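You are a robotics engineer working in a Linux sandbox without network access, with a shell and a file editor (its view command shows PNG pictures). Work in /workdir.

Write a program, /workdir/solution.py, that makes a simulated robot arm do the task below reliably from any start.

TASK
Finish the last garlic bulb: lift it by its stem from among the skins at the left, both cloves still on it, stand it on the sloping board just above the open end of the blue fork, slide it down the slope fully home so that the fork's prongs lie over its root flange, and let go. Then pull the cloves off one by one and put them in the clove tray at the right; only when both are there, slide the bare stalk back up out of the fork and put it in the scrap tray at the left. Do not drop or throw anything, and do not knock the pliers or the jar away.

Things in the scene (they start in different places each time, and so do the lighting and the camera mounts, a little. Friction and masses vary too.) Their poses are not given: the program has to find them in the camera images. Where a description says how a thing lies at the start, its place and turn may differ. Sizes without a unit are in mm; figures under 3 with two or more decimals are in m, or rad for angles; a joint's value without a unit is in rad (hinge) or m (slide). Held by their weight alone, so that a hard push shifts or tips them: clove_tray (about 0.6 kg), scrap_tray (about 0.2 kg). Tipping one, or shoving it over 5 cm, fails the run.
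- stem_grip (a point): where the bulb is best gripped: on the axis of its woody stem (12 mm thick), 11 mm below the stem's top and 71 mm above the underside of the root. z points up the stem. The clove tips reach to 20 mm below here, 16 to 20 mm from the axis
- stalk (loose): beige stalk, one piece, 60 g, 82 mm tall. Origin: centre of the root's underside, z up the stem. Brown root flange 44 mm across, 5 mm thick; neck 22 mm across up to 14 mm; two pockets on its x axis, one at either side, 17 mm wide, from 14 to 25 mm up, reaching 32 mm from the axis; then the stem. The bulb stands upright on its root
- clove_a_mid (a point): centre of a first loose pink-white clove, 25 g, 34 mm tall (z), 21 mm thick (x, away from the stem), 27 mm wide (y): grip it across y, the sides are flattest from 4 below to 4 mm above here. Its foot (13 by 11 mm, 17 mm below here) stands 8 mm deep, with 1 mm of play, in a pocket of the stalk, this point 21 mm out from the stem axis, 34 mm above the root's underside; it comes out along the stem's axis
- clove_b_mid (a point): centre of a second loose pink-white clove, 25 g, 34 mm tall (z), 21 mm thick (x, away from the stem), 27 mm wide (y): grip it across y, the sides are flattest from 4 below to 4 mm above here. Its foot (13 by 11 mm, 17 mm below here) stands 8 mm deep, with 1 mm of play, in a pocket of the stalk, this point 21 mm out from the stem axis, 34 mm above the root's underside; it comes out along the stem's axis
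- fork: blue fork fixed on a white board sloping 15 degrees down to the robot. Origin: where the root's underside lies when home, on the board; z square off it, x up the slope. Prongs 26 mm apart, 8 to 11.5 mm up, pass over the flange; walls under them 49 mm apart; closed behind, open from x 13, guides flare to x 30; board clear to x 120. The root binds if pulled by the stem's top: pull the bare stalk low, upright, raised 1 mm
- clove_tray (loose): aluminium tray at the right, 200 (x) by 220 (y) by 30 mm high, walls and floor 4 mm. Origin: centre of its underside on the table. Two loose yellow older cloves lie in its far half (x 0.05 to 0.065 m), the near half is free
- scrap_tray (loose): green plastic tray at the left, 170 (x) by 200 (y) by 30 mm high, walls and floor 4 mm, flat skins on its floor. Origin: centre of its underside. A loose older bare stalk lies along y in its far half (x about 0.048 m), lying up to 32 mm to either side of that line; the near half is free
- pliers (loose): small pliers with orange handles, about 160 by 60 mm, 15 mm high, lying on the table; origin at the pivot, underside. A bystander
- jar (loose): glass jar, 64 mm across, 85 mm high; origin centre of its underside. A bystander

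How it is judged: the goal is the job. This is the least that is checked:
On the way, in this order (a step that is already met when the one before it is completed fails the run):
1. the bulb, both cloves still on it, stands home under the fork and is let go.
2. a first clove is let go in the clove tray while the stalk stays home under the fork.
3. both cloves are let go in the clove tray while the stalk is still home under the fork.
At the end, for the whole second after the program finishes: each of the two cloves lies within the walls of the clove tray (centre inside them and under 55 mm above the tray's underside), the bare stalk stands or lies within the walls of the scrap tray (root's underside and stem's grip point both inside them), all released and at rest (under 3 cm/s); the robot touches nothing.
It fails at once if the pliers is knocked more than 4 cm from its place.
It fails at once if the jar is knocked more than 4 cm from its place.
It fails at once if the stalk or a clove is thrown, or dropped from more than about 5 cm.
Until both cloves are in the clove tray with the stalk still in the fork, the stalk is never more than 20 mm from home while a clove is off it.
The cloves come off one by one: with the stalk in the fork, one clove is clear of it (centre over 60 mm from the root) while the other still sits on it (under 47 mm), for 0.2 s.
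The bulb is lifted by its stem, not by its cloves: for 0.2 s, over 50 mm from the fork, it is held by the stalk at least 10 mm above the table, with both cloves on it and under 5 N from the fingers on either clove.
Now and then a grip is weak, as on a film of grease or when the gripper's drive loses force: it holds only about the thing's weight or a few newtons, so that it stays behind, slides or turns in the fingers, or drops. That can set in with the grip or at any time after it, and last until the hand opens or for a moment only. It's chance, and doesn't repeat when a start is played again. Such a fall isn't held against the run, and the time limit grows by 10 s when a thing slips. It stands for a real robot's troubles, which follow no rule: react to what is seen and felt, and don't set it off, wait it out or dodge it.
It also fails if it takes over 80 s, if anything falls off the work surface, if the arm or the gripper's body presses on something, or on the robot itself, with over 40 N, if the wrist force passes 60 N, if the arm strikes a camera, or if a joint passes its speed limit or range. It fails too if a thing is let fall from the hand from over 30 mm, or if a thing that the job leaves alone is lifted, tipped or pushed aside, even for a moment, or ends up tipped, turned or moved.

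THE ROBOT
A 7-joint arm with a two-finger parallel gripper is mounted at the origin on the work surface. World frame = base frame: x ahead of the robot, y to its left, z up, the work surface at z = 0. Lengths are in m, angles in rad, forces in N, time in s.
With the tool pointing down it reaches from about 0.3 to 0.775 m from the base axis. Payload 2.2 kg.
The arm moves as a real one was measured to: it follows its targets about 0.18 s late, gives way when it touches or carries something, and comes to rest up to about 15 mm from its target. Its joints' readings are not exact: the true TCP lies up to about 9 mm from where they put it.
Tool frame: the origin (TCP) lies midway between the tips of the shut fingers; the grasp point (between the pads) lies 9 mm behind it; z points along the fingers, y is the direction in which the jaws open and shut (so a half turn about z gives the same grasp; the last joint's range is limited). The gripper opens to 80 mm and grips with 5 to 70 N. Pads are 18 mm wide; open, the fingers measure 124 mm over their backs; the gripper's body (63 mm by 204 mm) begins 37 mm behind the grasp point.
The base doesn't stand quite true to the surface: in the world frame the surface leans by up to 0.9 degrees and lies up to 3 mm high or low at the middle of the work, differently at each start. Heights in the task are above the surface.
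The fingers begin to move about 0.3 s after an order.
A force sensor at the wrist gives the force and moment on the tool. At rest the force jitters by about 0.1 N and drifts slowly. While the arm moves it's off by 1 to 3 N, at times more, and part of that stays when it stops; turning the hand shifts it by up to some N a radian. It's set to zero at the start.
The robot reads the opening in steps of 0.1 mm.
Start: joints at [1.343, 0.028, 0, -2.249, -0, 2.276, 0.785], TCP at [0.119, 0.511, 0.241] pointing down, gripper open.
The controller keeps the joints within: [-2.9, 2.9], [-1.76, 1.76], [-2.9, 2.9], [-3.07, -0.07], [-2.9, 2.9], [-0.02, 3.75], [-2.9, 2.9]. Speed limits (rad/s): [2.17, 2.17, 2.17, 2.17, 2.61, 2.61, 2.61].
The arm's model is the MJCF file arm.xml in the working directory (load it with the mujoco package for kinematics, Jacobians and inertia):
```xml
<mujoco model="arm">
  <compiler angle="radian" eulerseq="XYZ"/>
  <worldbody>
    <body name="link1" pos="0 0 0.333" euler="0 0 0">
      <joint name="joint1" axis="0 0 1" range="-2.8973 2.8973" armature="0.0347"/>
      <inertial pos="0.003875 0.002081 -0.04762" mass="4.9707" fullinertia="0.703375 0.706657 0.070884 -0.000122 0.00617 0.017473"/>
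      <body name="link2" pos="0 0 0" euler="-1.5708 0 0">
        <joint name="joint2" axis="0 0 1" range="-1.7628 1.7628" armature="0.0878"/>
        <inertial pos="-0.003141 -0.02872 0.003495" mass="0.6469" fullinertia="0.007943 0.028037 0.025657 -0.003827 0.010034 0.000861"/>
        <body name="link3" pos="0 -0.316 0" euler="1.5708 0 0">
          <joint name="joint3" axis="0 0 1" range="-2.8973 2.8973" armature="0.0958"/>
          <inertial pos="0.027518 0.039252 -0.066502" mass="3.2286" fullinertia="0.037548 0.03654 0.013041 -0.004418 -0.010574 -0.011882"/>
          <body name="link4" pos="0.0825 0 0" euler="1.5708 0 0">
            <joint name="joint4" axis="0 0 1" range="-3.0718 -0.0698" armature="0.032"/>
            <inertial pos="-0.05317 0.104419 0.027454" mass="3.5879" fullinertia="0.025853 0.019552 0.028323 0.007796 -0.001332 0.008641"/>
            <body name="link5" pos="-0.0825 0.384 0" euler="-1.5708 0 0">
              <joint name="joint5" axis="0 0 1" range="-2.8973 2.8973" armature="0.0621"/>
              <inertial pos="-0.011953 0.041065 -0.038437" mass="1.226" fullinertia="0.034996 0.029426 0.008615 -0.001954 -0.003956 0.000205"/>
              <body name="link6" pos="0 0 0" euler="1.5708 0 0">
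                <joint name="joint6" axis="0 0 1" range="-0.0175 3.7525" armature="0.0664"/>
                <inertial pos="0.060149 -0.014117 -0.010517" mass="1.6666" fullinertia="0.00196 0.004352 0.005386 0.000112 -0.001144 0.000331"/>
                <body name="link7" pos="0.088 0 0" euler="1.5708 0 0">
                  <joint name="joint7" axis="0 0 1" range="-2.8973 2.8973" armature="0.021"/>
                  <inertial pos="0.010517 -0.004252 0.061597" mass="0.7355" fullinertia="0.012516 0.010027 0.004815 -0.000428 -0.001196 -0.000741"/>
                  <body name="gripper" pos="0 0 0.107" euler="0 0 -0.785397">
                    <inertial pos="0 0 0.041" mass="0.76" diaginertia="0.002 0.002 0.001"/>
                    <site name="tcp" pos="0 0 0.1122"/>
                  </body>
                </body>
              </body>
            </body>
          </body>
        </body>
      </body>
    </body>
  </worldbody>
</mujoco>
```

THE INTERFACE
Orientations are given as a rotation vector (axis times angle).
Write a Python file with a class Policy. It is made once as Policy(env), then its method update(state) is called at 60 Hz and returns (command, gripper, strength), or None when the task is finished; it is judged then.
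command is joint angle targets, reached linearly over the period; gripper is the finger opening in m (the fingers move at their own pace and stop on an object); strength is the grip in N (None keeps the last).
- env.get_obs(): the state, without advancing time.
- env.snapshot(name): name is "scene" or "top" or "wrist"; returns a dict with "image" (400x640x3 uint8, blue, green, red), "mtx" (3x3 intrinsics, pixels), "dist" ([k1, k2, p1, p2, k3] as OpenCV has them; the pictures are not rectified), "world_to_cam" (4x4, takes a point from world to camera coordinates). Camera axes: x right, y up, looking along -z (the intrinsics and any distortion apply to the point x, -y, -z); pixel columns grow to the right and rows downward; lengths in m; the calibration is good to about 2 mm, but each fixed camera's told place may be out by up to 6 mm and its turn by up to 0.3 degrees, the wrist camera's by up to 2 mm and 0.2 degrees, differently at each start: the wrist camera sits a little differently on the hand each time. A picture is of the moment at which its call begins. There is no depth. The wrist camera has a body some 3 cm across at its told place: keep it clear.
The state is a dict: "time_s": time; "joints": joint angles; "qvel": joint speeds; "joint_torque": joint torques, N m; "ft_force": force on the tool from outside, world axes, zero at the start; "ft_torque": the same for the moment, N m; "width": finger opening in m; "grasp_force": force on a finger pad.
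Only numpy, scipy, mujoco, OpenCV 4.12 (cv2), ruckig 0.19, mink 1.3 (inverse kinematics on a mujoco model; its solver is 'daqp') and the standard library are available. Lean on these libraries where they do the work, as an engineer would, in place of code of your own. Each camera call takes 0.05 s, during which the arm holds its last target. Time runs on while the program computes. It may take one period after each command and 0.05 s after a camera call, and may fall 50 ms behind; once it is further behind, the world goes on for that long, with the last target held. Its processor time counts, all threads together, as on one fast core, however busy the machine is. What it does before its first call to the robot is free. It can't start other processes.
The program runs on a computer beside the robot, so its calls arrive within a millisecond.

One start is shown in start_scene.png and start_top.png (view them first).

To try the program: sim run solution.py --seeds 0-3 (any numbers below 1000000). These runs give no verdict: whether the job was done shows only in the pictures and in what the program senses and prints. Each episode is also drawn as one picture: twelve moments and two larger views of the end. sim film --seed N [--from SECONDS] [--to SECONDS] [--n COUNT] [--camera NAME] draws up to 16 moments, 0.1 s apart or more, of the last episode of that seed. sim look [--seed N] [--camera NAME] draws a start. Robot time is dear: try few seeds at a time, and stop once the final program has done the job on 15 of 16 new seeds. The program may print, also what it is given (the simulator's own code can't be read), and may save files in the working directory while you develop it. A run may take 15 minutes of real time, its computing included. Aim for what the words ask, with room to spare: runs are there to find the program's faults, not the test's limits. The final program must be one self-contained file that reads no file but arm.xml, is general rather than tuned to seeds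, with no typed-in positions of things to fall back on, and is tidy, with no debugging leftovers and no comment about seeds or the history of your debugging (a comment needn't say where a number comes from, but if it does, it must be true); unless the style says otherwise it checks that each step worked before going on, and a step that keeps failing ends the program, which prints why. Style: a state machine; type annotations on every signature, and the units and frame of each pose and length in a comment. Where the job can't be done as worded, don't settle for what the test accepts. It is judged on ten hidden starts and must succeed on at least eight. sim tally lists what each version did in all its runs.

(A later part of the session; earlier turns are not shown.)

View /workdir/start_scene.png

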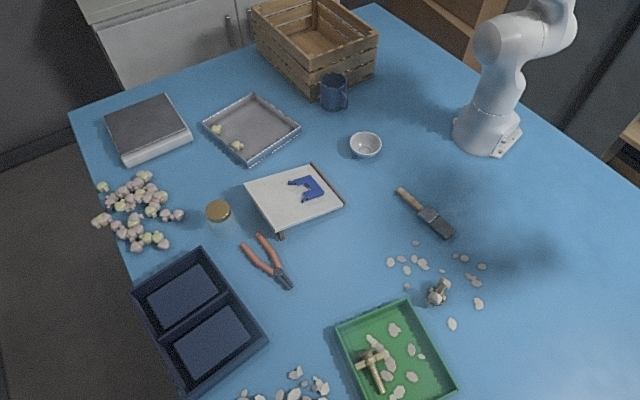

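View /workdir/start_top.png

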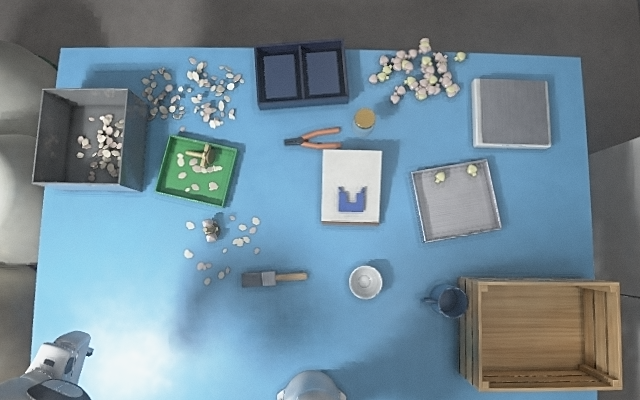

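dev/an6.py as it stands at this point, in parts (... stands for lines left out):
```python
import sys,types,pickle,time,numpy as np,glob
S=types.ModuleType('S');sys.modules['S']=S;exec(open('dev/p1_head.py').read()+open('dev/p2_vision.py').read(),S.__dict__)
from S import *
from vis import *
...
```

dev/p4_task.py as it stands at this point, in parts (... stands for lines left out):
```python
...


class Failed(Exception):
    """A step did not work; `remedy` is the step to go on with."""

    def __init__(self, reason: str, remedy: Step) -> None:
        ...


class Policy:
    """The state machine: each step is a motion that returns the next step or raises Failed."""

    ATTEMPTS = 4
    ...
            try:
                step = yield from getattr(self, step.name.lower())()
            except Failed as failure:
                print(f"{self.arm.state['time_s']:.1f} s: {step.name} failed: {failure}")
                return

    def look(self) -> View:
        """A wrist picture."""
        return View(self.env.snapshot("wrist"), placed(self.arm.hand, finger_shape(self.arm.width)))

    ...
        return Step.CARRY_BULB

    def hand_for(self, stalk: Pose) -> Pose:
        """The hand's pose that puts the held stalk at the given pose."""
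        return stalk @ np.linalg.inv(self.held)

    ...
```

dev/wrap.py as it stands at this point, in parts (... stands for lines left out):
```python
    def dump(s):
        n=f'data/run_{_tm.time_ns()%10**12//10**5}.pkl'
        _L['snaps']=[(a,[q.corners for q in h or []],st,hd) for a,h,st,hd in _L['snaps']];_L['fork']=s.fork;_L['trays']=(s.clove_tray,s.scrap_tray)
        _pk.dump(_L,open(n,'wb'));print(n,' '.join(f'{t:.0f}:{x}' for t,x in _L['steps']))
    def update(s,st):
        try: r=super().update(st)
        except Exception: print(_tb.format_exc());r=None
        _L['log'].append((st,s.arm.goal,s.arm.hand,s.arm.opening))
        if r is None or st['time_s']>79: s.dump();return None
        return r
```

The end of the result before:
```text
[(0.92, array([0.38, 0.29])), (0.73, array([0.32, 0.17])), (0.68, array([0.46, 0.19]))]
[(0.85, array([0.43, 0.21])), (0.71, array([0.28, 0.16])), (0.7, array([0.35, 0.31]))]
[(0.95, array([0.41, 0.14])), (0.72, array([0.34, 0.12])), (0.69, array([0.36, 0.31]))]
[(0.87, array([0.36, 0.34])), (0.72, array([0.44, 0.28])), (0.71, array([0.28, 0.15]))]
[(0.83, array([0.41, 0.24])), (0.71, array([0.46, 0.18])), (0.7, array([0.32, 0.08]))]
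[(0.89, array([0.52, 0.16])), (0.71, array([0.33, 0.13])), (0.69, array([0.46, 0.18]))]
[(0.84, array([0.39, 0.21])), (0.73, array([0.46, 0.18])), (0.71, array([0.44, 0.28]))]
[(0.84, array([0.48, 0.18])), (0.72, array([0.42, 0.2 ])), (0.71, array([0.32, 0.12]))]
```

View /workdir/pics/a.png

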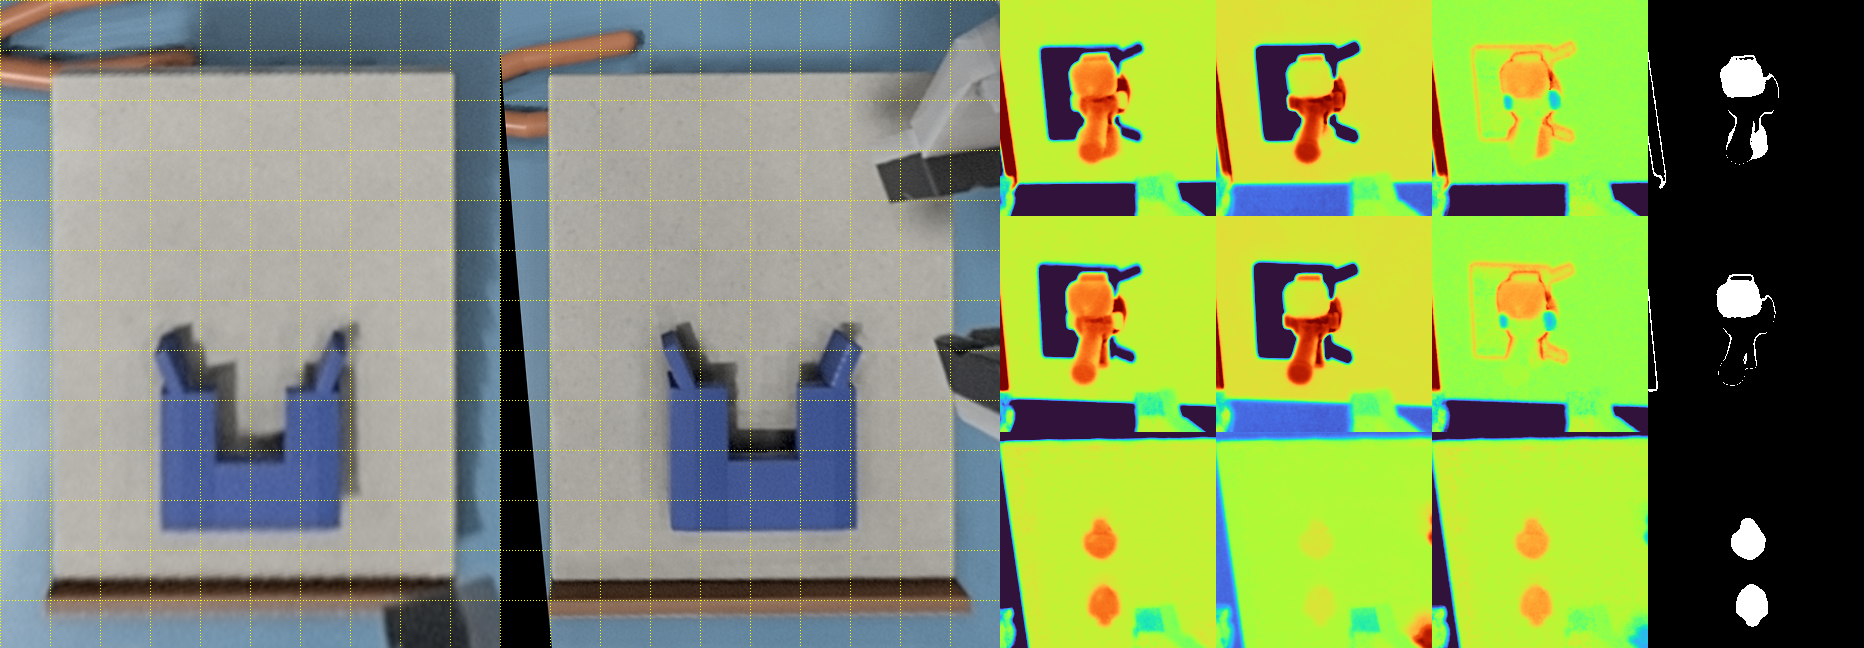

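```bash
cd /workdir; python - <<'E'
p='dev/p1_head.py';s=open(p).read()
s=s.replace("    YELLOW = (0.00, 0.25)\n","")
a=s.index("SLOPE = ");
s=s[:a]+'''def fork_shape() -> Shape:
    """The fork in its own frame: bridge, back wall, and on each side a prong, a wall and a guide."""
    parts = [box(Paint.FORK, (-39, -13.5), (-34, 34), (8, 11.5)), box(Paint.FORK, (-39, -24), (-34, 34), (0, 8))]
    for side in (-1, 1):
        guide = [(13, 24.5 * side), (30, 32 * side), (28, 36.5 * side), (11, 29 * side)]
        parts += [box(Paint.FORK, (-39, 13), (13 * side, 34 * side), (8, 11.5)),
                  box(Paint.FORK, (-39, 13), (24.5 * side, 34 * side), (0, 8)), prism(Paint.FORK, guide, 0, 11.5)]
    return parts


def bulb_shape(sides: Sequence[int]) -> Shape:
    """The stalk with cloves on the given sides, in the stalk's frame."""
    return STALK + [part for side in sides for part in placed(CLOVE_SEATS[side], CLOVE)]


def tray_walls(size: Array) -> Shape:
    """The walls of a tray of the given x and y size (m), in the tray's frame."""
    x, y = size / 2 / MM  # mm
    return [wall for side in (-1, 1) for wall in (box(None, (side * x, side * (x - 4)), (-y, y), (0, 30)),
                                                  box(None, (-x, x), (side * y, side * (y - 4)), (0, 30)))]


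def in_tray(tray: Pose, size: Array, points: Array) -> bool:
    """Whether the world points (m) all lie between the walls of a tray of that x and y size (m)."""
    return bool(np.all(np.abs(apply(np.linalg.inv(tray), points)[..., :2]) < size / 2 - 4 * MM))


def cloud(shape: Shape) -> Array:
    """Points (m, shape's frame) that fill the bounding boxes of the parts."""
    grids = []
    for part in shape:
        spans = zip(part.corners.min(0), part.corners.max(0))
        axes = [np.linspace(low, high, int((high - low) / (6 * MM)) + 2) for low, high in spans]
        grids.append(np.stack(np.meshgrid(*axes), axis=-1).reshape(-1, 3))
    return np.vstack(grids)


def clearance(hand: Pose, opening: float, obstacles: Array) -> float:
    """Least distance (m) from the hand, its fingers `opening` m apart, to world points; negative inside."""
    finger = opening / 2 / MM  # mm
    boxes = MM * np.array([[(0, 0, -87), (32, 102, 50)], [(71, 17, -82), (16, 16, 16)],  # palm, camera
                           *[[(0, side * (finger + 7), 0), (9, 7, 9)] for side in (-1, 1)],
                           *[[(0, side * (finger + 12), -24), (10, 12, 15)] for side in (-1, 1)]])  # centre, half size
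    points = apply(np.linalg.inv(hand), obstacles)
    return float(min((np.abs(points - centre) - half).max(1).min() for centre, half in boxes))


SLOPE = np.radians(15)  # rad, of the board
STEM_WIDTH = 12 * MM  # m
CLOVE_WIDTH = 27 * MM  # m, across its y
TRAY_FLOOR = 4 * MM  # m, above the tray's underside
CLOVE_TRAY_SIZE = np.array([0.200, 0.220])  # m, along the tray's x and y
SCRAP_TRAY_SIZE = np.array([0.170, 0.200])  # m, along the tray's x and y

# Each clove's pose in the stalk's frame, by the side of the stalk's x axis that it sits on.
CLOVE_SEATS = {1: shift(21 * MM, 0, 34 * MM), -1: turn(z=np.pi) @ shift(21 * MM, 0, 34 * MM)}
CLOVE = clove_shape()
STALK = [rod(Paint.STALK, 22, 0, 5), rod(Paint.STALK, 11, 5, 26),
         box(Paint.STALK, (-32, 32), (-8.5, 8.5), (14, 25)), box(Paint.STALK, (-5, 5), (-17, 17), (15, 21)),
         rod(Paint.STALK, 6, 26, 54), rod(Paint.STALK, 6, 54, 82)]
FORK = fork_shape()
BOARD = box(Paint.BOARD, (-72, 131), (-80, 80), (-8, 0))  # fork's frame
BOARD_LIP = box(None, (-78, -72), (-80, 80), (0, 10))  # fork's frame

# A fallen thing in a frame that lies on the surface under it and whose x runs along it.
LYING_CLOVE = shift(z=10.5 * MM) @ turn(y=np.pi / 2)
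LYING_STALK = shift(z=13.5 * MM) @ turn(y=np.radians(101.5)) @ turn(z=np.pi / 2) @ shift(z=-45 * MM)


'''
s=s.replace("[(-8, 0.8, 0), (-4, 1.0, 0), (3, 0.97, 0), (9, 0.6, -1), (17, 0.12, -3)]","[(-9, 0.5, 0), (-5, 0.97, 0), (3, 0.97, 0), (9, 0.68, -1), (17, 0.16, -3)]")
s=s.replace("DT = 1 / 60  # s, control period\n","DT = 1 / 60  # s, control period\nFIXED = 1e-4  # m or rad, the doubt of a coordinate that a fit is to leave alone\n")
open(p,'w').write(s)

p='dev/p2_vision.py';s=open(p).read()
s=s.replace("step = change[:6] * spread","step = change * spread").replace("change = np.zeros(7)  # the pose's change in units of the doubt, and the colour's bleed in px","change = np.zeros(6)  # in units of the doubt")
s=s.replace("return change[6] + np.concatenate","return np.concatenate").replace("                                           for view, (points","                               for view, (points")
s=s.replace('''        return np.dstack([likeness(chroma, paint) for paint in paints]).astype(np.float32)
''','''        return np.dstack([contrast(chroma, paint, ground) for paint in paints]).astype(np.float32)
''')
s=s.replace('''        inside, outside = likeness(np.array([part.paint.value, ground.value]), part.paint)
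        profile = np.maximum(likeness(chroma, part.paint), outside - 0.02)
        drop = (profile[:, :-4] - profile[:, 4:]) / (inside - outside)
''','''        profile = contrast(chroma, part.paint, ground) / contrast(np.array(part.paint.value), part.paint, ground)
        drop = profile[:, :-4] - profile[:, 4:]
''')
s=s.replace('''class View:''','''def contrast(chroma: Array, paint: Paint, ground: Paint) -> Array:
    """How much more like the paint than the ground is; whatever is less like it counts as ground."""
    return np.maximum(likeness(chroma, paint) - likeness(np.array(ground.value), paint), -0.02)


class View:''')
s=s.replace('''        return labels


def search''','''        return labels

    def mask(self, paint: Paint) -> Array:
        """Which pixels show clove or stalk colour, judged against the picture's own white."""
        sample = self.chroma[::4, ::4].reshape(-1, 2)
        neutral = sample[np.all(np.abs(sample - Paint.BOARD.value) < 0.06, axis=1)]
        red, yellow = np.moveaxis(self.chroma - np.median(np.vstack([neutral, Paint.BOARD.value]), axis=0), 2, 0)
        if paint is Paint.CLOVE:
            found = (red > 0.03) & (red - yellow / 2 > 0.03) & (yellow < 0.07)
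        else:
            found = (yellow > 0.08) & (red > -0.03) & (red < yellow + 0.05)
        found &= self.draw(self.hidden) < 0
        return cv2.morphologyEx(found.astype(np.uint8), cv2.MORPH_OPEN, np.ones((3, 3), np.uint8)) > 0

    def blobs(self, mask: Array, height: float) -> list[tuple[Array, float]]:
        """Centre (px) and area (m^2, were it at world z = `height` m) of each patch, largest first."""
        _, _, stats, centres = cv2.connectedComponentsWithStats(mask.astype(np.uint8))
        found = []
        for centre, pixels in zip(centres[1:], stats[1:, cv2.CC_STAT_AREA]):
            here, right, below = (self.on_plane(centre + step, shift(z=height)) for step in ((0, 0), (1, 0), (0, 1)))
            found.append((centre, pixels * float(np.linalg.norm(np.cross(right - here, below - here)))))
        return sorted(found, key=lambda blob: -blob[1])


def search''')
s=s[:s.index("YAWS = ")]+'''def spun(base: Pose, span: float, count: int) -> list[Pose]:
    """`count` poses turned about the base's z, evenly over `span` rad centred on the base."""
    return [base @ turn(z=yaw) for yaw in (np.arange(count) - (count - 1) / 2) * span / count]


def find_fork(top: View, scene: View, area: Pose) -> tuple[Pose, float]:
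    """The fork's pose, from both fixed cameras, and its fit; it is looked for around `area`."""
    def sloping(poses: list[Pose]) -> list[Pose]:
        return [pose @ turn(y=-SLOPE) for pose in poses]

    fork, _ = search(top, FORK, sloping(spun(area, 1.25, 5)), Paint.BOARD, 0.25, 15 * MM)
    fork, _ = search(top, FORK, sloping(spun(fork @ turn(y=SLOPE), 0.4, 5)), Paint.BOARD, 0.02, 15 * MM)
    aside, _ = search(scene, FORK, [fork], Paint.BOARD, 0.08, 15 * MM)
    point = cv2.triangulatePoints(top.projection, scene.projection,
                                  top.project(fork[:3, 3]), scene.project(aside[:3, 3]))[:, 0]
    fork[:3, 3] = point[:3] / point[3]
    fork, fit = refine([top], FORK, fork, Paint.BOARD, (5 * MM, 5 * MM, FIXED, FIXED, FIXED, 0.1), spans=(3, 2))
    return shift(*fork[:3, 3]) @ turn(z=heading(fork)) @ turn(y=-SLOPE), fit


def find_tray(top: View, paint: Paint, size: Array, area: Pose) -> tuple[Pose, float]:
    """The pose and fit of the tray of that paint and x and y size (m), looked for around `area`."""
    block = [Part(paint, np.vstack([wall.corners for wall in tray_walls(size)]))]
    tray, _ = search(top, block, spun(area, 1.0, 5), Paint.TABLE, 0.18, 15 * MM)
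    return refine([top], block, tray, Paint.TABLE, (10 * MM, 10 * MM, FIXED, FIXED, FIXED, 0.2))


def find_bulb(top: View, scene: View, area: Pose) -> tuple[Pose, float]:
    """The pose and score of the standing bulb: the best match in both fixed cameras around `area`."""
    bulb = bulb_shape(list(CLOVE_SEATS))
    unsearched = copy.deepcopy(top)
    matches = []
    for _ in range(3):
        pose, _ = search(unsearched, bulb, spun(area, np.pi, 6), Paint.TABLE, 0.2)
        cv2.circle(unsearched.chroma, top.project(pose[:3, 3]).astype(int).tolist(), 12, Paint.TABLE.value, -1)
        pose, from_above = search(top, bulb, spun(pose, np.pi, 12), Paint.TABLE, 15 * MM)
        _, from_aside = search(scene, bulb, [pose], Paint.TABLE, 20 * MM)
        matches.append((pose, (2 * from_above + from_aside) / 3))
    return max(matches, key=lambda match: match[1])


'''
open(p,'w').write(s)
p='dev/p1_head.py';s=open(p).read()
s=s.replace("from collections import Counter","import copy\nfrom collections import Counter").replace("from scipy.ndimage","from scipy.interpolate import PchipInterpolator\nfrom scipy.ndimage")
open(p,'w').write(s)

p='dev/p3_arm.py';s=open(p).read()
s=s.replace("Pace(0.12, 0.5)","Pace(0.11, 0.4)")
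s=s.replace('''    RADIUS = 0.3  # m, converts a pace into limits on turning
''','''    RADIUS = 0.3  # m, converts a turn of the hand into a length of path
    JOINT_SPEED = 1.4  # rad/s, the most that a move asks of any joint
''')
s=s.replace('''        self.elbow_task = mink.PostureTask(model, cost=[0, 0, 0.01, 0, 0, 0, 0])
        self.elbow_task.set_target(np.zeros(7))
''','''        self.posture_task = mink.PostureTask(model, cost=1e-3 * np.array([1, 1, 2, 1, 1, 1, 1]))
''')
s=s.replace('''        self.goal = self.hand  # the reference pose of the hand
''','''
    def hand_at(self, joints: mink.Configuration) -> Pose:
        """The hand's pose for a configuration."""
        return joints.get_transform_frame_to_world("tcp", "site").as_matrix() @ np.linalg.inv(self.TCP)

    @property
    def goal(self) -> Pose:
        """The reference pose of the hand."""
        return self.hand_at(self.planned)

    def solve(self, joints: mink.Configuration, hand: Pose, unwind: float = 0.0) -> None:
        """Bring a configuration to a nearby hand pose with little joint motion, using the spare
        freedom to take the share `unwind` off the twist of the upper arm and forearm."""
        self.reach_task.set_target(mink.SE3.from_matrix(hand @ self.TCP))
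        self.posture_task.set_target(joints.q * (1 - unwind * np.array([0, 0, 1, 0, 1, 0, 0])))
        for _ in range(3):
            tasks = [self.reach_task, self.posture_task]
            joints.integrate_inplace(mink.solve_ik(joints, tasks, 1.0, "daqp", damping=1e-9, limits=self.limits), 1.0)
''')
s=s.replace('''self.sensed.get_transform_frame_to_world("tcp", "site").as_matrix() @ np.linalg.inv(self.TCP)''','self.hand_at(self.sensed)')
a=s.index("        self.reach_task.set_target(mink.SE3.from_matrix(self.goal");b=s.index("        self.plan.append")
s=s[:a]+s[b:]
a=s.index("    def move(");b=s.index("    def grip(")
s=s[:a]+'''    def move(self, goal: Pose, pace: Pace = FREE, until: Callable[[], bool] | None = None) -> Motion:
        """Move the hand in a straight line, braking early if `until` says so; returns whether it got there."""
        start = self.goal
        line = goal[:3, 3] - start[:3, 3]
        spin = Rotation.from_matrix(relative(start, goal)[:3, :3]).as_rotvec()
        length = max(np.linalg.norm(line), self.RADIUS * np.linalg.norm(spin), 1e-6)  # m
        count = int(length / (12 * MM)) + 2
        joints = mink.Configuration(self.model, self.planned.q)
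        path = [joints.q]
        for share in np.arange(1, count + 1) / count:
            self.solve(joints, shift(*(share * line)) @ start @ turn(*(share * spin)), 5 * length / count)
            path.append(joints.q)
        if np.linalg.norm(self.hand_at(joints)[:3, 3] - goal[:3, 3]) > 3 * MM:
            raise Blocked("the place is out of reach")

        # Where the joints have far to go, as near the wrist's singularity, the path counts as longer.
        strides = np.maximum(length / count, np.abs(np.diff(path, axis=0)).max(1) * pace.speed / self.JOINT_SPEED)
        curve = PchipInterpolator(np.r_[0, np.cumsum(strides)], path)
        timing, now, then = ruckig.Ruckig(1, DT), ruckig.InputParameter(1), ruckig.OutputParameter(1)
        now.target_position = [strides.sum()]
        now.max_velocity, now.max_acceleration = [pace.speed], [pace.acceleration]
        now.max_jerk = [7 * pace.acceleration]
        rest = self.force(12)
        arrived = working = True
        while working:
            working = timing.update(now, then) == ruckig.Result.Working
            then.pass_to_input(now)
            self.planned.update(curve(min(then.new_position[0], strides.sum())))
            yield
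            if arrived and until is not None and until():
                arrived = False
                now.control_interface = ruckig.ControlInterface.Velocity
            if length > 20 * MM and np.linalg.norm(self.force() - rest) > self.BUMP:
                back = -15 * MM * line / max(np.linalg.norm(line), 15 * MM)
                yield from self.nudge(self.hand[:3, 3] - self.goal[:3, 3] + back, 0.3)
                raise Blocked("the hand bumped into something")
        return arrived

    def nudge(self, offset: Array, seconds: float) -> Motion:
        """Shift the reference by a small world vector (m) within the given time."""
        start, count = self.goal, round(seconds / DT)
        for share in (1 - np.cos(np.pi * np.arange(1, count + 1) / count)) / 2:
            self.solve(self.planned, shift(*(share * offset)) @ start)
            yield

    def feel(self, way: Array, distance: float, speed: float, limit: float) -> Motion:
        """Creep `distance` m along the world unit vector `way` at `speed` m/s, yielding to sideways
        forces; stop, and return True, once something resists with `limit` N."""
        rest, goal = self.force(10), self.goal
        gone, clock = 0.0, 0.0
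        while gone < distance:
            clock += DT
            step = speed * DT * min(1.0, clock / 0.15, 0.25 + (distance - gone) / (0.15 * speed))
            gone += step
            force = self.force() - rest
            resistance = -force @ way
            if resistance > limit:
                yield from self.nudge(way * min(0.0, (self.hand[:3, 3] - goal[:3, 3]) @ way), 0.15)
                return True
            sideways = force + resistance * way
            excess = sideways * max(0.0, 1 - 1.5 / max(np.linalg.norm(sideways), 1e-9))  # N beyond the noise
            goal = shift(*(step * way + 2 * MM * DT * excess)) @ goal
            self.solve(self.planned, goal)
            yield
        return False

'''+s[b:]
s=s.replace('"""The hand met something on a move that should have been free."""','"""A move that should have been free could not be made."""')
s=s.rstrip()+'''

    def empty(self) -> bool:
        """Whether the fingers have closed on nothing."""
        return self.width < 0.7 * STEM_WIDTH

    def weak(self) -> bool:
        """Whether the fingers press much less than they were told to."""
        return self.state["grasp_force"] < 0.5 * self.strength


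'''
open(p,'w').write(s)
E
cat > dev/p4_task.py <<'E'
# ---------------------------------------------------------------- task

class Step(Enum):
    """The states; each but the last two is carried out by the Policy method of the same name."""
    SURVEY = auto()
    PICK_BULB = auto()
    CARRY_BULB = auto()
    SEAT_BULB = auto()
    INSPECT = auto()
    PULL_CLOVE = auto()
    PLACE_CLOVE = auto()
    COUNT_CLOVES = auto()
    PULL_STALK = auto()
    SCRAP_STALK = auto()
    FETCH_CLOVE = auto()  # after a fall
    FIND_STALK = auto()  # after a fall
    FETCH_STALK = auto()  # after a fall
    DONE = auto()
    GIVE_UP = auto()


class Failed(Exception):
    """A step did not work; `remedy` is the step to go on with."""

    def __init__(self, reason: str, remedy: Step) -> None:
        super().__init__(reason)
        self.remedy = remedy


DOWN = turn(x=np.pi)  # a hand that points down the z axis of a frame, its camera on that frame's x
ACROSS = turn(z=np.pi / 2)  # camera to the left and jaws fore and aft; in the fork, cloves left and right
UP = np.array([0.0, 0.0, 1.0])  # world
OPEN = 45 * MM  # m, finger opening around a stem or a clove
STEM_GRIP = 69 * MM  # m above the root's underside
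LOW_GRIP = 51 * MM  # m above the root's underside, about as low as the palm allows
LOOK_HEIGHT = 110 * MM  # m above the root's underside: the fingertips clear the stem
CRUISE = 0.14  # m above the table: the empty fingers clear everything on the way
ENTRY = 58 * MM  # m along the fork's x, where the flange is clear of the guides
HOME = 3.5 * MM  # m along the fork's x, the most that still counts as home
CLOVE_TILT = np.radians(32)  # rad, leans the palm away from the stem
NEAR_HALF = -35 * MM  # m along a tray's x, between its near wall and the older things in it
STEM_FORCE, CLOVE_FORCE = 45.0, 20.0  # N
TOUCH = 2.5  # N
GOOD_FIT = 0.45  # share of an outline that must be seen


def handy(frame: Pose) -> Pose:
    """The frame or its half turn about z, whichever keeps the last joint further from its limits."""
    return frame if np.cos(heading(frame) - np.radians(75)) >= 0 else frame @ turn(z=np.pi)


class Policy:
    """The state machine: each step is a motion that returns the next step or raises Failed."""

    ATTEMPTS = 4  # failures of one step that end the program

    def __init__(self, env: Any) -> None:
        model = mujoco.MjModel.from_xml_path("arm.xml")
        self.env = env
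        self.arm = Arm(model, env.get_obs())
        # What is known of the scene, in the world frame; SURVEY fills it in.
        self.fork = self.clove_tray = self.scrap_tray = self.stalk = np.eye(4)
        self.table = 0.0  # m, z of the surface as the arm sees it
        self.clutter: dict[Paint, Array] = {}  # m, world points that looked like garlic from the start
        self.cloves = [-1, 1]  # sides of the stalk that still carry a clove
        self.delivered: list[Array] = []  # m, world, the cloves seen in the clove tray
        self.lost_at = np.zeros(3)  # m, world, where the thing last handled was last known to be
        # What is known of the grip.
        self.held = np.eye(4)  # the stalk in the hand's frame
        self.stance = np.eye(4)  # the hand in the frame of a surface on which the held thing would rest
        self.program = self.run()

    def update(self, state: dict[str, Any]) -> tuple[Array, float, float] | None:
        """One control period: joint targets (rad), finger opening (m) and grip (N), or None at the end."""
        self.arm.sense(state)
        try:
            next(self.program)
        except StopIteration:
            return None
        return self.arm.command(), self.arm.opening, self.arm.strength

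    def run(self) -> Motion:
        """Go from step to step until the job is done or cannot be."""
        step = Step.SURVEY
        failures: Counter[Step] = Counter()
        while step is not Step.DONE:
            try:
                step = yield from getattr(self, step.name.lower())()
            except (Failed, Blocked) as failure:
                print(f"{self.arm.state['time_s']:.1f} s: {step.name} failed: {failure}")
                failures[step] += 1
                remedy = failure.remedy if isinstance(failure, Failed) else step
                if remedy is Step.GIVE_UP or failures[step] >= self.ATTEMPTS:
                    print(f"Giving up in {step.name}: {failure}")
                    return
                step = remedy
        print("Done: both cloves are in the clove tray and the stalk is in the scrap tray.")

    # ------------------------------------------------------------ seeing

    def look(self) -> View:
        """A wrist picture."""
        return View(self.env.snapshot("wrist"), placed(self.arm.hand, finger_shape(self.arm.width)))

    def look_down_on(self, point: Array, height: float) -> Motion:
        """Take and return a wrist picture centred near a world point (m), the hand `height` m above the table."""
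        yield from self.travel(shift(point[0], point[1] - 25 * MM, self.table + height) @ ACROSS @ DOWN)
        yield from self.arm.settle(4 * MM)
        return self.look()

    def on_board(self, point: Array) -> bool:
        """Whether a world point (m) lies over the board."""
        local = apply(np.linalg.inv(self.fork), point)
        return bool(np.all((BOARD.corners.min(0) < local)[:2] & (local < BOARD.corners.max(0))[:2]))

    def in_fork(self) -> bool:
        """Whether the stalk stands where it can only leave by sliding up the slope."""
        x, y, _ = relative(self.fork, self.stalk)[:3, 3]
        return -10 * MM < x < ENTRY - 6 * MM and abs(y) < 15 * MM and lean(relative(self.fork, self.stalk)) < 0.3

    def surface_under(self, view: View, pixel: Array) -> Pose:
        """A frame on the board, a tray's floor or the table, under a low thing seen at the pixel."""
        point = view.on_plane(pixel, self.fork @ shift(z=12 * MM))
        if self.on_board(point):
            return self.fork @ shift(*apply(np.linalg.inv(self.fork), point)[:2])
        point = view.on_plane(pixel, shift(z=self.table + 12 * MM))
        raised = in_tray(self.clove_tray, CLOVE_TRAY_SIZE, point) or in_tray(self.scrap_tray, SCRAP_TRAY_SIZE, point)
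        return shift(point[0], point[1], self.table + raised * TRAY_FLOOR)

    def newcomers(self, view: View, paint: Paint, ignored: Shape) -> list[tuple[Pose, float]]:
        """The surface under each patch of the paint, and the patch's area (m^2), largest first;
        leaves out what was there from the start and the world-frame shape `ignored`."""
        known = (view.draw(ignored) >= 0).astype(np.uint8)
        for pixel in view.project(self.clutter[paint]):
            cv2.circle(known, np.clip(pixel, -1e4, 1e4).astype(int).tolist(), 3, 1, -1)
        fresh = view.mask(paint) & (cv2.dilate(known, np.ones((9, 9), np.uint8)) == 0)
        return [(self.surface_under(view, centre), area) for centre, area in view.blobs(fresh, self.table + 20 * MM)
                if area > 150 * MM ** 2]

    def slip(self, view: View, ground: Paint) -> float:
        """Measure how far (m) the held stalk's root is from where it should be, and allow for a clear
        slip from now on; infinite if the stalk is not seen in the hand."""
        expected, shape = self.arm.hand @ self.held, bulb_shape(self.cloves)
        doubt = (3 * MM, 3 * MM, 5 * MM, 0.03, 0.1, 0.05)
        stalk, fit = max((refine([view], shape, shift(z=-drop) @ expected, ground, doubt)
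                          for drop in (0, 8 * MM, 16 * MM)), key=lambda result: result[1])
        if fit < GOOD_FIT or self.arm.empty():
            return np.inf
        distance = float(np.linalg.norm(stalk[:3, 3] - expected[:3, 3]))
        if distance > 5 * MM:
            self.held = relative(self.arm.hand, stalk)
        return distance

    # ------------------------------------------------------------ handling

    def travel(self, goal: Pose, pace: Pace = FREE, height: float = CRUISE,
               until: Callable[[], bool] | None = None) -> Motion:
        """Go to a hand pose; if it is far, at least `height` m above the table. Returns whether it got there."""
        start, level = self.arm.goal, self.table + height
        route = [goal]
        if np.linalg.norm(goal[:2, 3] - start[:2, 3]) > 90 * MM:
            raised = [shift(z=level - end[2, 3]) @ end for end in (start, goal) if end[2, 3] < level - 15 * MM]
            route = raised + route
        for pose in route:
            if not (yield from self.arm.move(pose, pace, until)):
                return False
        return True

    def hand_for(self, stalk: Pose) -> Pose:
        """The hand's pose that puts the held stalk at the given pose."""
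        return stalk @ np.linalg.inv(self.held)

    def grip_stem(self, height: float, remedy: Step) -> Motion:
        """From above the standing stalk, grip its stem `height` m above the root's underside."""
        arm = self.arm
        yield from arm.release(OPEN)
        above = self.stalk @ shift(z=LOOK_HEIGHT - 10 * MM) @ DOWN
        if np.linalg.norm(above[:3, 3] - arm.goal[:3, 3]) > 20 * MM:
            yield from arm.move(above)
        yield from arm.move(self.stalk @ shift(z=height) @ DOWN, CLOSE)
        yield from arm.settle()
        yield from arm.grip(STEM_FORCE)
        self.held = relative(arm.hand, self.stalk)
        self.held[1, 3] = 0  # the jaws centre the stem
        self.stance = np.linalg.inv(self.held)
        self.lost_at = self.stalk[:3, 3]
        if abs(arm.width - STEM_WIDTH) > 3 * MM or arm.weak():
            yield from self.let_go()
            raise Failed("no firm grip on the stem", remedy)

    def sight_stalk(self) -> Motion:
        """Go above the standing stalk and measure its pose from two heights."""
        arm, shape = self.arm, bulb_shape(self.cloves)
        on_table = not self.on_board(self.stalk[:3, 3])
        ground = Paint.TABLE if on_table else Paint.BOARD
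        arm.opening = OPEN
        self.stalk = handy(self.stalk)
        self.lost_at = self.stalk[:3, 3]
        yield from self.travel(self.stalk @ shift(z=CRUISE) @ DOWN)
        yield from arm.settle(3 * MM)
        high = self.look()
        stalk, _ = search(high, shape, spun(self.stalk, 1.0, 5), ground, 30 * MM)
        stalk, fit = refine([high], shape, stalk, ground, (5 * MM, 5 * MM, 6 * MM, FIXED, FIXED, 0.2))
        if fit > GOOD_FIT:
            yield from arm.move(stalk @ shift(z=LOOK_HEIGHT) @ DOWN, CLOSE)
            yield from arm.settle(2 * MM)
            stalk, fit = refine([self.look()], shape, stalk, ground, (3 * MM, 3 * MM, 6 * MM, 0.003, 0.003, 0.1))
        if fit <= GOOD_FIT:
            raise Failed("the stalk does not stand where it was expected", Step.FIND_STALK)
        self.stalk = stalk
        if on_table and self.cloves:
            self.table = float(stalk[2, 3])

    def grip_lying(self, place: Pose, height: float, strength: float) -> Motion:
        """Grip a thing that lies along the x of the surface frame `place`, its middle `height` m up,
        with the hand turned and leant so that it keeps clear of what is around."""
        arm = self.arm
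        around = [apply(self.fork, cloud(FORK + [BOARD_LIP] + ([] if self.on_board(place[:3, 3]) else [BOARD]))),
                  apply(self.clove_tray, cloud(tray_walls(CLOVE_TRAY_SIZE))),
                  apply(self.scrap_tray, cloud(tray_walls(SCRAP_TRAY_SIZE)))]
        if self.in_fork():
            around.append(apply(self.stalk, cloud(bulb_shape(self.cloves))))
        obstacles = np.vstack(around)
        obstacles = obstacles[np.argsort(np.linalg.norm(obstacles - place[:3, 3], axis=1))[:2500]]
        options = []
        for yaw, tilt in product((0, -0.4, 0.4, np.pi / 2, -0.8, 0.8) if self.in_fork() else (0,), (0, -0.35, 0.35, -0.7, 0.7)):
            frame = handy(place @ turn(z=yaw))
            pad_reach = 9 * MM * (np.cos(tilt) + abs(np.sin(tilt)))  # m below the grasp point
            stance = shift(z=max(height, pad_reach + 1.5 * MM)) @ turn(y=tilt) @ DOWN
            room = min(clearance(frame @ stance, OPEN, obstacles), 6 * MM)
            options.append((room - 4 * MM * abs(np.sin(2 * yaw)) - 2 * MM * abs(yaw) - 2 * MM * abs(tilt), frame, stance))
        _, frame, self.stance = max(options, key=lambda option: option[0])
        yield from arm.move(frame @ shift(z=85 * MM) @ self.stance)
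        yield from arm.move(frame @ shift(z=18 * MM) @ self.stance, LADEN)
        yield from arm.settle()
        if (yield from arm.feel(-frame[:3, 2], 18 * MM, 30 * MM, TOUCH)):
            yield from arm.nudge(1 * MM * frame[:3, 2], 0.15)
        yield from arm.settle()
        yield from arm.grip(strength)

    def set_down(self, spot: Pose) -> Motion:
        """From above, lower the held thing until it rests on the surface frame `spot`; returns whether it did."""
        arm = self.arm
        if not (yield from arm.move(spot @ shift(z=17 * MM) @ self.stance, LADEN, arm.empty)):
            return False
        yield from arm.settle(2 * MM, 0.4)
        return (yield from arm.feel(-UP, 34 * MM, 30 * MM, TOUCH))

    def let_go(self) -> Motion:
        """Open the fingers and draw them back from what they held."""
        arm = self.arm
        self.lost_at = arm.hand[:3, 3]
        yield from arm.release(OPEN)
        way = self.fork[:3, 2] if self.on_board(self.lost_at) else UP
        yield from arm.move(shift(*(55 * MM * way)) @ arm.goal)

    def lost(self, thing: str, remedy: Step) -> Failed:
        """The failure to raise when the fingers turn out to be empty."""
        self.lost_at = self.arm.hand[:3, 3]
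        self.arm.opening = OPEN
        return Failed(f"the {thing} slipped out of the fingers", remedy)

    # ------------------------------------------------------------ steps

    def survey(self) -> Motion:
        """Find everything with the fixed cameras, searching the middle, right and left of the arm's reach."""
        yield
        top, scene = View(self.env.snapshot("top")), View(self.env.snapshot("scene"))
        middle = shift(0.54)
        self.fork, fork_fit = find_fork(top, scene, middle)
        self.clove_tray, clove_tray_fit = find_tray(top, Paint.METAL, CLOVE_TRAY_SIZE, middle @ shift(y=-0.32))
        self.scrap_tray, scrap_tray_fit = find_tray(top, Paint.GREEN, SCRAP_TRAY_SIZE, middle @ shift(y=0.32))
        self.stalk, bulb_fit = find_bulb(top, scene, middle @ shift(-0.09, 0.27))
        fits = {"fork": fork_fit, "clove tray": clove_tray_fit, "scrap tray": scrap_tray_fit, "bulb": bulb_fit}
        missing = [name for name, fit in fits.items() if fit < GOOD_FIT]
        if missing:
            raise Failed(f"not found: {', '.join(missing)}", Step.SURVEY)
        for paint in (Paint.CLOVE, Paint.STALK):
            points = top.on_plane(np.argwhere(top.mask(paint))[:, ::-1], shift(z=8 * MM))
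            beside_bulb = np.linalg.norm(points - self.stalk[:3, 3], axis=1) > 45 * MM
            self.clutter[paint] = points[beside_bulb & (np.linalg.norm(points - middle[:3, 3], axis=1) < 0.55)]
        return Step.PICK_BULB

    def pick_bulb(self) -> Motion:
        """Grip the standing bulb by its stem, lift it a little and check that it came along."""
        arm = self.arm
        yield from self.sight_stalk()
        yield from self.grip_stem(STEM_GRIP, Step.PICK_BULB)
        normal = self.stalk[:3, 2]
        yield from arm.move(shift(*(15 * MM * normal)) @ arm.goal, CLOSE)
        yield from arm.settle(3 * MM)
        ground = Paint.BOARD if self.on_board(self.stalk[:3, 3]) else Paint.TABLE
        if self.slip(self.look(), ground) > 5 * MM or arm.weak():
            if not arm.empty():
                yield from arm.feel(-normal, 15 * MM, 30 * MM, TOUCH)
            yield from self.let_go()
            raise Failed("the bulb is not held firmly", Step.PICK_BULB)
        return Step.CARRY_BULB

    def carry_bulb(self) -> Motion:
        """Bring the bulb just above the board at the fork's open end, measuring the fork on the way down."""
        arm, bulb = self.arm, bulb_shape(self.cloves)
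        above = self.hand_for(self.fork @ shift(ENTRY, 0, 35 * MM) @ ACROSS)
        for pose in (shift(z=max(above[2, 3] - arm.goal[2, 3], 0)) @ arm.goal, above):
            if not (yield from arm.move(pose, LADEN, arm.empty)):
                raise self.lost("bulb", Step.FIND_STALK)
        yield from arm.settle(3 * MM)
        view = self.look()
        self.slip(view, Paint.BOARD)
        fork, _ = search(view, FORK, [self.fork], Paint.BOARD, 30 * MM)
        doubt = (8 * MM, 8 * MM, 12 * MM, 0.003, 0.003, 0.1)
        fork, fit = refine([view], FORK, fork, Paint.BOARD, doubt, placed(arm.hand @ self.held, bulb), (12, 8, 5, 3))
        if fit > GOOD_FIT:
            yield from arm.move(self.hand_for(fork @ shift(ENTRY, 0, 10 * MM) @ ACROSS), CLOSE)
            yield from arm.settle(2 * MM)
            view = self.look()
            doubt = (3 * MM, 3 * MM, 3 * MM, 0.003, 0.003, 0.05)
            fork, fit = refine([view], FORK, fork, Paint.BOARD, doubt, placed(arm.hand @ self.held, bulb))
        if arm.empty():
            raise self.lost("bulb", Step.FIND_STALK)
        if fit <= GOOD_FIT:
            raise Failed("the fork is not seen from the hand", Step.CARRY_BULB)
        self.fork = fork
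        self.slip(view, Paint.BOARD)
        yield from arm.move(self.hand_for(fork @ shift(ENTRY, 0, 7 * MM) @ ACROSS), CLOSE)
        return Step.SEAT_BULB

    def seat_bulb(self) -> Motion:
        """Stand the bulb on the board, slide it down the slope until it stops, and let go."""
        arm = self.arm
        uphill, normal = self.fork[:3, 0], self.fork[:3, 2]
        if arm.opening > 0:  # it was let go short of home
            yield from self.grip_stem(STEM_GRIP, Step.INSPECT)
            x = relative(self.fork, self.stalk)[0, 3] + 4 * MM
            yield from arm.move(self.hand_for(self.fork @ shift(x, 0, 1.5 * MM) @ ACROSS), CLOSE)
        yield from arm.settle()
        standing = yield from arm.feel(-normal, 15 * MM, 15 * MM, TOUCH)
        if arm.empty():
            raise self.lost("bulb", Step.FIND_STALK)
        if standing:
            yield from arm.nudge(0.3 * MM * normal, 0.2)
            x = relative(self.fork, arm.hand @ self.held)[0, 3]
            yield from arm.feel(-uphill, x + 7 * MM, 32 * MM, 4.0)
        x, y, _ = relative(self.fork, arm.hand @ self.held)[:3, 3]
        self.stalk = self.fork @ shift(max(x, 0), y) @ ACROSS
        yield from self.let_go()
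        if not standing:
            raise Failed("the root did not meet the board", Step.INSPECT)
        return Step.INSPECT

    def inspect(self) -> Motion:
        """Look at the stalk on the board: is it home, and which cloves does it carry?"""
        arm = self.arm
        arm.opening = OPEN
        upright = shift(*apply(self.stalk, LOOK_HEIGHT * UP)) @ turn(z=heading(self.fork)) @ ACROSS
        yield from self.travel(upright @ shift(-35 * MM) @ DOWN)
        yield from arm.settle(2 * MM)
        view, shape = self.look(), bulb_shape(self.cloves)
        stalk, _ = search(view, shape, spun(self.stalk, 0.75, 3), Paint.BOARD, 20 * MM)
        stalk, fit = refine([view], shape, stalk, Paint.BOARD, (3 * MM, 3 * MM, FIXED, FIXED, FIXED, 0.1))
        if fit <= GOOD_FIT:
            self.lost_at = self.stalk[:3, 3]
            raise Failed("the stalk does not stand where it was left", Step.FIND_STALK)
        self.stalk = stalk
        doubt = (3 * MM, 3 * MM, FIXED, FIXED, FIXED, 0.02)
        fork, fit = refine([view], FORK, self.fork, Paint.BOARD, doubt, placed(stalk, shape))
        short = relative(fork if fit > GOOD_FIT else self.fork, stalk)[0, 3]

        pink = view.mask(Paint.CLOVE)
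        self.cloves = [side for side in (-1, 1)
                       if np.mean(pink[view.draw(placed(stalk, bulb_shape([side]))) == len(STALK)]) > 0.4]
        if len(self.delivered) == 2:
            return Step.PULL_STALK
        if not self.in_fork():
            raise Failed("the bulb is not in the fork", Step.PICK_BULB)
        if short > HOME:
            raise Failed(f"the root is {short / MM:.0f} mm short of home", Step.SEAT_BULB)
        if len(self.cloves) + len(self.delivered) < 2:
            return Step.FETCH_CLOVE
        return Step.PULL_CLOVE

    def pull_clove(self) -> Motion:
        """Grip the next clove across its flat sides and draw it out along the stem."""
        arm, side = self.arm, self.cloves[0]

        def hand_at(out: float, up: float) -> Pose:  # m from the stem's axis and above the root
            return self.stalk @ shift(side * out, 0, up) @ turn(y=side * CLOVE_TILT) @ DOWN

        yield from arm.move(hand_at(22 * MM, 80 * MM))
        yield from arm.move(hand_at(22 * MM, 35 * MM), CLOSE)
        yield from arm.settle()
        yield from arm.grip(CLOVE_FORCE)
        self.stance = shift(z=20 * MM) @ DOWN
        firm = abs(arm.width - CLOVE_WIDTH) < 5 * MM and not arm.weak()
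        if not firm or (yield from arm.feel(self.stalk[:3, 2], 14 * MM, 30 * MM, 12.0)):
            yield from self.let_go()
            raise Failed("the clove is stuck" if firm else "no firm grip on the clove", Step.INSPECT)
        yield from arm.move(hand_at(27 * MM, 115 * MM), LADEN)
        if arm.empty():
            raise self.lost("clove", Step.INSPECT)
        self.cloves.remove(side)
        return Step.PLACE_CLOVE

    def place_clove(self) -> Motion:
        """Set the held clove down in the clove tray's near half, away from one that is there."""
        arm = self.arm
        taken = sum(apply(np.linalg.inv(self.clove_tray), clove)[1] for clove in self.delivered)  # m, tray's y
        spot = self.clove_tray @ shift(NEAR_HALF, -40 * MM if taken >= 0 else 40 * MM, self.table + TRAY_FLOOR) @ ACROSS
        above = spot @ shift(z=0.12) @ self.stance
        if not (yield from self.travel(above, LADEN, until=arm.empty)) or arm.empty():
            raise self.lost("clove", Step.FETCH_CLOVE)
        yield from self.set_down(spot)
        self.lost_at = arm.hand[:3, 3]
        yield from arm.release(OPEN)
        yield from arm.move(spot @ shift(z=0.1) @ self.stance)
        return Step.COUNT_CLOVES

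    def count_cloves(self) -> Motion:
        """Check that the clove tray holds every clove that is off the stalk."""
        view = yield from self.look_down_on(self.clove_tray[:3, 3] - (0.02, 0, 0), 0.16)
        self.delivered = []
        for place, area in self.newcomers(view, Paint.CLOVE, placed(self.stalk, bulb_shape(self.cloves))):
            if in_tray(self.clove_tray, CLOVE_TRAY_SIZE, place[:3, 3]):
                self.delivered += [place[:3, 3]] * (2 if area > 950 * MM ** 2 else 1)
        self.delivered = self.delivered[:2 - len(self.cloves)]
        if len(self.delivered) + len(self.cloves) < 2:
            raise Failed("a clove is missing from the tray", Step.FETCH_CLOVE)
        return Step.INSPECT

    def pull_stalk(self) -> Motion:
        """Grip the bare stalk low, raise it 1 mm, slide it up out of the fork and lift it."""
        arm = self.arm
        uphill, normal = self.fork[:3, 0], self.fork[:3, 2]
        yield from self.grip_stem(LOW_GRIP, Step.INSPECT)
        yield from arm.nudge(1 * MM * normal, 0.3)
        stuck = yield from arm.feel(uphill, ENTRY - relative(self.fork, self.stalk)[0, 3], 40 * MM, 8.0)
        yield from arm.settle(2 * MM)
        if stuck or arm.weak() or self.slip(self.look(), Paint.BOARD) > 5 * MM:
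            x, y, _ = relative(self.fork, arm.hand @ self.held)[:3, 3]
            self.stalk = self.fork @ shift(x, y) @ turn(z=heading(relative(self.fork, self.stalk)))
            yield from self.let_go()
            raise Failed("the root binds in the fork" if stuck else "the stalk is not held firmly", Step.INSPECT)
        self.stalk = arm.hand @ self.held
        yield from arm.move(shift(*(32 * MM * normal)) @ arm.goal, LADEN)
        return Step.SCRAP_STALK

    def scrap_stalk(self) -> Motion:
        """Set the held stalk down in the scrap tray's near half and check that it is there."""
        arm = self.arm
        spot = self.scrap_tray @ shift(NEAR_HALF, 0, self.table + TRAY_FLOOR) @ ACROSS
        above = spot @ shift(z=75 * MM) @ self.stance
        if not (yield from self.travel(above, LADEN, above[2, 3] - self.table, arm.empty)):
            raise self.lost("stalk", Step.FIND_STALK)
        yield from arm.settle(4 * MM, 0.3)
        before = (arm.hand @ self.held)[2, 3]
        self.slip(self.look(), Paint.BOARD)
        self.stance = shift(z=max(before - (arm.hand @ self.held)[2, 3], 0)) @ self.stance
        yield from self.set_down(spot)
        self.stalk = arm.hand @ self.held
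        yield from self.let_go()
        yield from arm.settle(4 * MM)
        stalk, fit = refine([self.look()], STALK, self.stalk, Paint.GREEN, (4 * MM, 4 * MM, 5 * MM, 0.03, 0.03, 0.1))
        if fit <= GOOD_FIT or not self.scrapped(stalk):
            raise Failed("the stalk is not seen where it was set down", Step.FIND_STALK)
        return Step.DONE

    def scrapped(self, stalk: Pose) -> bool:
        """Whether a stalk at this pose has its root and its stem inside the scrap tray."""
        ends = apply(stalk, np.array([[0, 0, 0], [0, 0, 82 * MM]]))
        return in_tray(self.scrap_tray, SCRAP_TRAY_SIZE - 10 * MM, ends)

    def fetch_clove(self) -> Motion:
        """Find a fallen clove near where it was lost and pick it up."""
        arm = self.arm
        bulb = placed(self.stalk, bulb_shape(self.cloves))

        def nearest(view: View, point: Array) -> Pose | None:  # point: m, world
            strays = [place for place, _ in self.newcomers(view, Paint.CLOVE, bulb)
                      if not in_tray(self.clove_tray, CLOVE_TRAY_SIZE, place[:3, 3])]
            return min(strays, key=lambda place: np.linalg.norm(place[:2, 3] - point[:2]), default=None)

        place = nearest((yield from self.look_down_on(self.lost_at, 0.24)), self.lost_at)
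        if place is None:
            self.lost_at = (self.fork[:3, 3] + self.lost_at) / 2
            raise Failed("no stray clove is seen outside the tray", Step.COUNT_CLOVES)
        self.lost_at = place[:3, 3]
        view = yield from self.look_down_on(self.lost_at, 0.15)
        closer = nearest(view, self.lost_at)
        place, _ = search(view, placed(LYING_CLOVE, CLOVE), spun(place if closer is None else closer, 2 * np.pi, 18),
                          Paint.BOARD, 10 * MM, 5 * MM)
        yield from self.grip_lying(place, 10.5 * MM, CLOVE_FORCE)
        if arm.width < 15 * MM or arm.weak():
            yield from self.let_go()
            raise Failed("no firm grip on the fallen clove", Step.FETCH_CLOVE)
        yield from arm.move(shift(z=self.table + CRUISE + 10 * MM - arm.goal[2, 3]) @ arm.goal, LADEN)
        if arm.empty():
            raise self.lost("clove", Step.FETCH_CLOVE)
        return Step.PLACE_CLOVE

    def find_stalk(self) -> Motion:
        """Find the stalk near where it was lost, standing or lying, and decide how to go on."""
        shape = bulb_shape(self.cloves)
        self.arm.opening = OPEN
        view = yield from self.look_down_on(self.lost_at, 0.2)
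        matches = []
        for place, _ in self.newcomers(view, Paint.STALK, [])[:2]:
            for rest, span, count in ((np.eye(4), np.pi, 10), (LYING_STALK, 2 * np.pi, 24)):
                found, score = search(view, placed(rest, shape), spun(place, span, count), Paint.BOARD, 35 * MM)
                stalk, fit = refine([view], shape, found @ rest, Paint.BOARD, (*[4 * MM] * 3, 0.1, 0.1, 0.1))
                matches.append((score + fit, fit, found, rest))
        if not matches or max(matches, key=lambda match: match[0])[1] <= GOOD_FIT:
            self.lost_at = (self.lost_at + self.fork[:3, 3]) / 2
            raise Failed("the stalk is not seen", Step.FIND_STALK)
        _, _, found, rest = max(matches, key=lambda match: match[0])
        standing = rest is not LYING_STALK
        self.stalk = handy(found) if standing else found @ rest
        if self.in_fork():
            return Step.INSPECT
        if self.cloves or len(self.delivered) < 2:
            if not standing:
                raise Failed("the bulb has toppled and cannot be stood up", Step.GIVE_UP)
            return Step.PICK_BULB
        return Step.DONE if self.scrapped(self.stalk) else Step.FETCH_STALK

    def fetch_stalk(self) -> Motion:
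        """Pick up the bare stalk from where it fell."""
        arm = self.arm
        if lean(self.stalk) < np.pi / 4:
            yield from self.sight_stalk()
            yield from self.grip_stem(LOW_GRIP, Step.FIND_STALK)
        else:
            place = self.stalk @ np.linalg.inv(LYING_STALK)
            view = yield from self.look_down_on(place[:3, 3], 0.13)
            lying = placed(LYING_STALK, STALK)
            place, _ = search(view, lying, spun(place, 0.5, 5), Paint.BOARD, 10 * MM)
            place, _ = refine([view], lying, place, Paint.BOARD, (3 * MM, 3 * MM, 3 * MM, FIXED, FIXED, 0.1))
            self.stalk = place @ LYING_STALK
            yield from self.grip_lying(place, 12 * MM, STEM_FORCE)
            self.held = relative(arm.hand, self.stalk)
            if abs(arm.width - STEM_WIDTH) > 4 * MM or arm.weak():
                yield from self.let_go()
                raise Failed("no firm grip on the fallen stalk", Step.FIND_STALK)
        yield from arm.move(shift(z=60 * MM) @ arm.goal, LADEN)
        return Step.SCRAP_STALK
E
python - <<'E'
p='/workdir/dev/p2_vision.py';s=open(p).read()
a=s.index("    def on_plane");b=s.index("    def draw")
s=s[:a]+'''    def on_plane(self, pixels: Array, plane: Pose) -> Array:
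        """The world points (m) of the plane's z = 0 that are seen at the pixels."""
        homography = np.linalg.inv((self.projection @ plane)[:, [0, 1, 3]])
        rays = pixels @ homography[:, :2].T + homography[:, 2]
        return apply(plane, rays / rays[..., 2:] * (1, 1, 0))

'''+s[b:]
open(p,'w').write(s)
p='/workdir/dev/wrap.py';s=open(p).read()
s=s.replace("s.arm.hand,s.arm.opening))","s.arm.hand,s.arm.opening,None if r is None else r[0],s.arm.planned.q))")
s=s.replace("""        _pk.dump(_L""","""        g=np.array([(l[0]['time_s'],l[0]['grasp_force'],l[0]['width'],l[3]) for l in _L['log']]);ev=[f"{g[i,0]:.1f}s:{g[i-1,1]:.0f}->{g[i+3,1]:.1f}N" for i in range(1,len(g)-3) if g[i,3]==0 and g[i-1,1]>10 and g[i,1]<.7*g[i-1,1]]
        if ev: print('GRIPDROP',ev)
        print('minfit',min((round(x[4],2),x[5][:11]) for x in _L['fits']))
        _pk.dump(_L""")
open(p,'w').write(s)
E
sh dev/build.sh; sim run dev/logged.py --seeds 4; python dev/show.py
```

```text
seed 4: ran (32.64 s, 0.44 s of it while the program computed)
  peaks (forces smoothed over 0.04 s; joint_speed as a share of its limit): {'wrist_N': 5.37, 'joint_speed': 0.57}
  printed:
    26.0 s: COUNT_CLOVES failed: a clove is missing from the tray
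    26.9 s: FETCH_CLOVE failed: no stray clove is seen outside the tray
    27.8 s: COUNT_CLOVES failed: a clove is missing from the tray
    29.0 s: FETCH_CLOVE failed: no stray clove is seen outside the tray
    30.2 s: COUNT_CLOVES failed: a clove is missing from the tray
    31.3 s: FETCH_CLOVE failed: the place is out of reach
    31.3 s: FETCH_CLOVE failed: the place is out of reach
    Giving up in FETCH_CLOVE: the place is out of reach
    minfit (0.42, '9.0 CLOVE f')
    data/run_2815475.pkl 0:SURVEY 0:PICK_BULB 6:CARRY_BULB 10:SEAT_BULB 15:INSPECT 15:PULL_CLOVE 20:PLACE_CLOVE 25:COUNT_CLOVES 26:FETCH_CLOVE 27:COUNT_CLOVES 28:FETCH_CLOVE 29:COUNT_CLOVES 30:FETCH_CLOVE 31:FETCH_CLOVE
seed 4 drawn, picture: /workdir/pics/film_11_4.png
1 run
0.0 FORK f0.96 d[0.3 0.7 0. ] r[ 0.   0.  -0.1]
0.0 METAL f1.00 d[-0.1 -0.7 -0. ] r[ 0.  -0.   2.3]
0.0 GREEN f0.97 d[ 3.3 -3.3 -0. ] r[-0.  -0.   2.6]
2.4 CLOVE f0.81 d[ 2.9 -1.4  8.6] r[ 0.  -0.   0.2]
3.1 CLOVE f0.77 d[-0.2  0.6 -2.1] r[-0.   0.  -0.2]
5.5 CLOVE f0.73 d[-1.1  1.5 -1.6] r[ 0.6  0.1 -1.2]
5.5 CLOVE f0.75 d[-1.2  1.7  5.7] r[ 0.6  0.  -1.3]
5.5 CLOVE f0.75 d[-1.2  1.8 13.2] r[ 0.8 -0.4 -1.1]
9.0 CLOVE f0.58 d[-1.9  1.6 -3.8] r[-0.1 -0.5 -0. ]
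9.0 CLOVE f0.53 d[-1.8 -0.5  3.9] r[-0.1 -0.6 -0.6]
9.0 CLOVE f0.42 d[-1.9 -2.5 11.1] r[-1.4  0.8  0.8]
9.0 FORK f0.92 d[-3.3 -1.  -4.3] r[-0.  -0.   1.5]
9.8 FORK f0.89 d[-0.3  0.2 -0.4] r[-0.1 -0.  -0.1]
9.8 CLOVE f0.50 d[-1.   1.5 -2.7] r[-0.2 -0.  -1.3]
9.8 CLOVE f0.50 d[-1.1 -0.5  4.9] r[-0.1 -0.2 -1.3]
9.8 CLOVE f0.45 d[-2.8 -2.5  9.6] r[-1.  -0.  -1.1]
15.5 CLOVE f0.67 d[ 1.7 -0.4 -0. ] r[ 0.   0.  -0.2]
15.5 FORK f0.60 d[-2.4 -0.4  0. ] r[-0.  -0.  -0.3]
```

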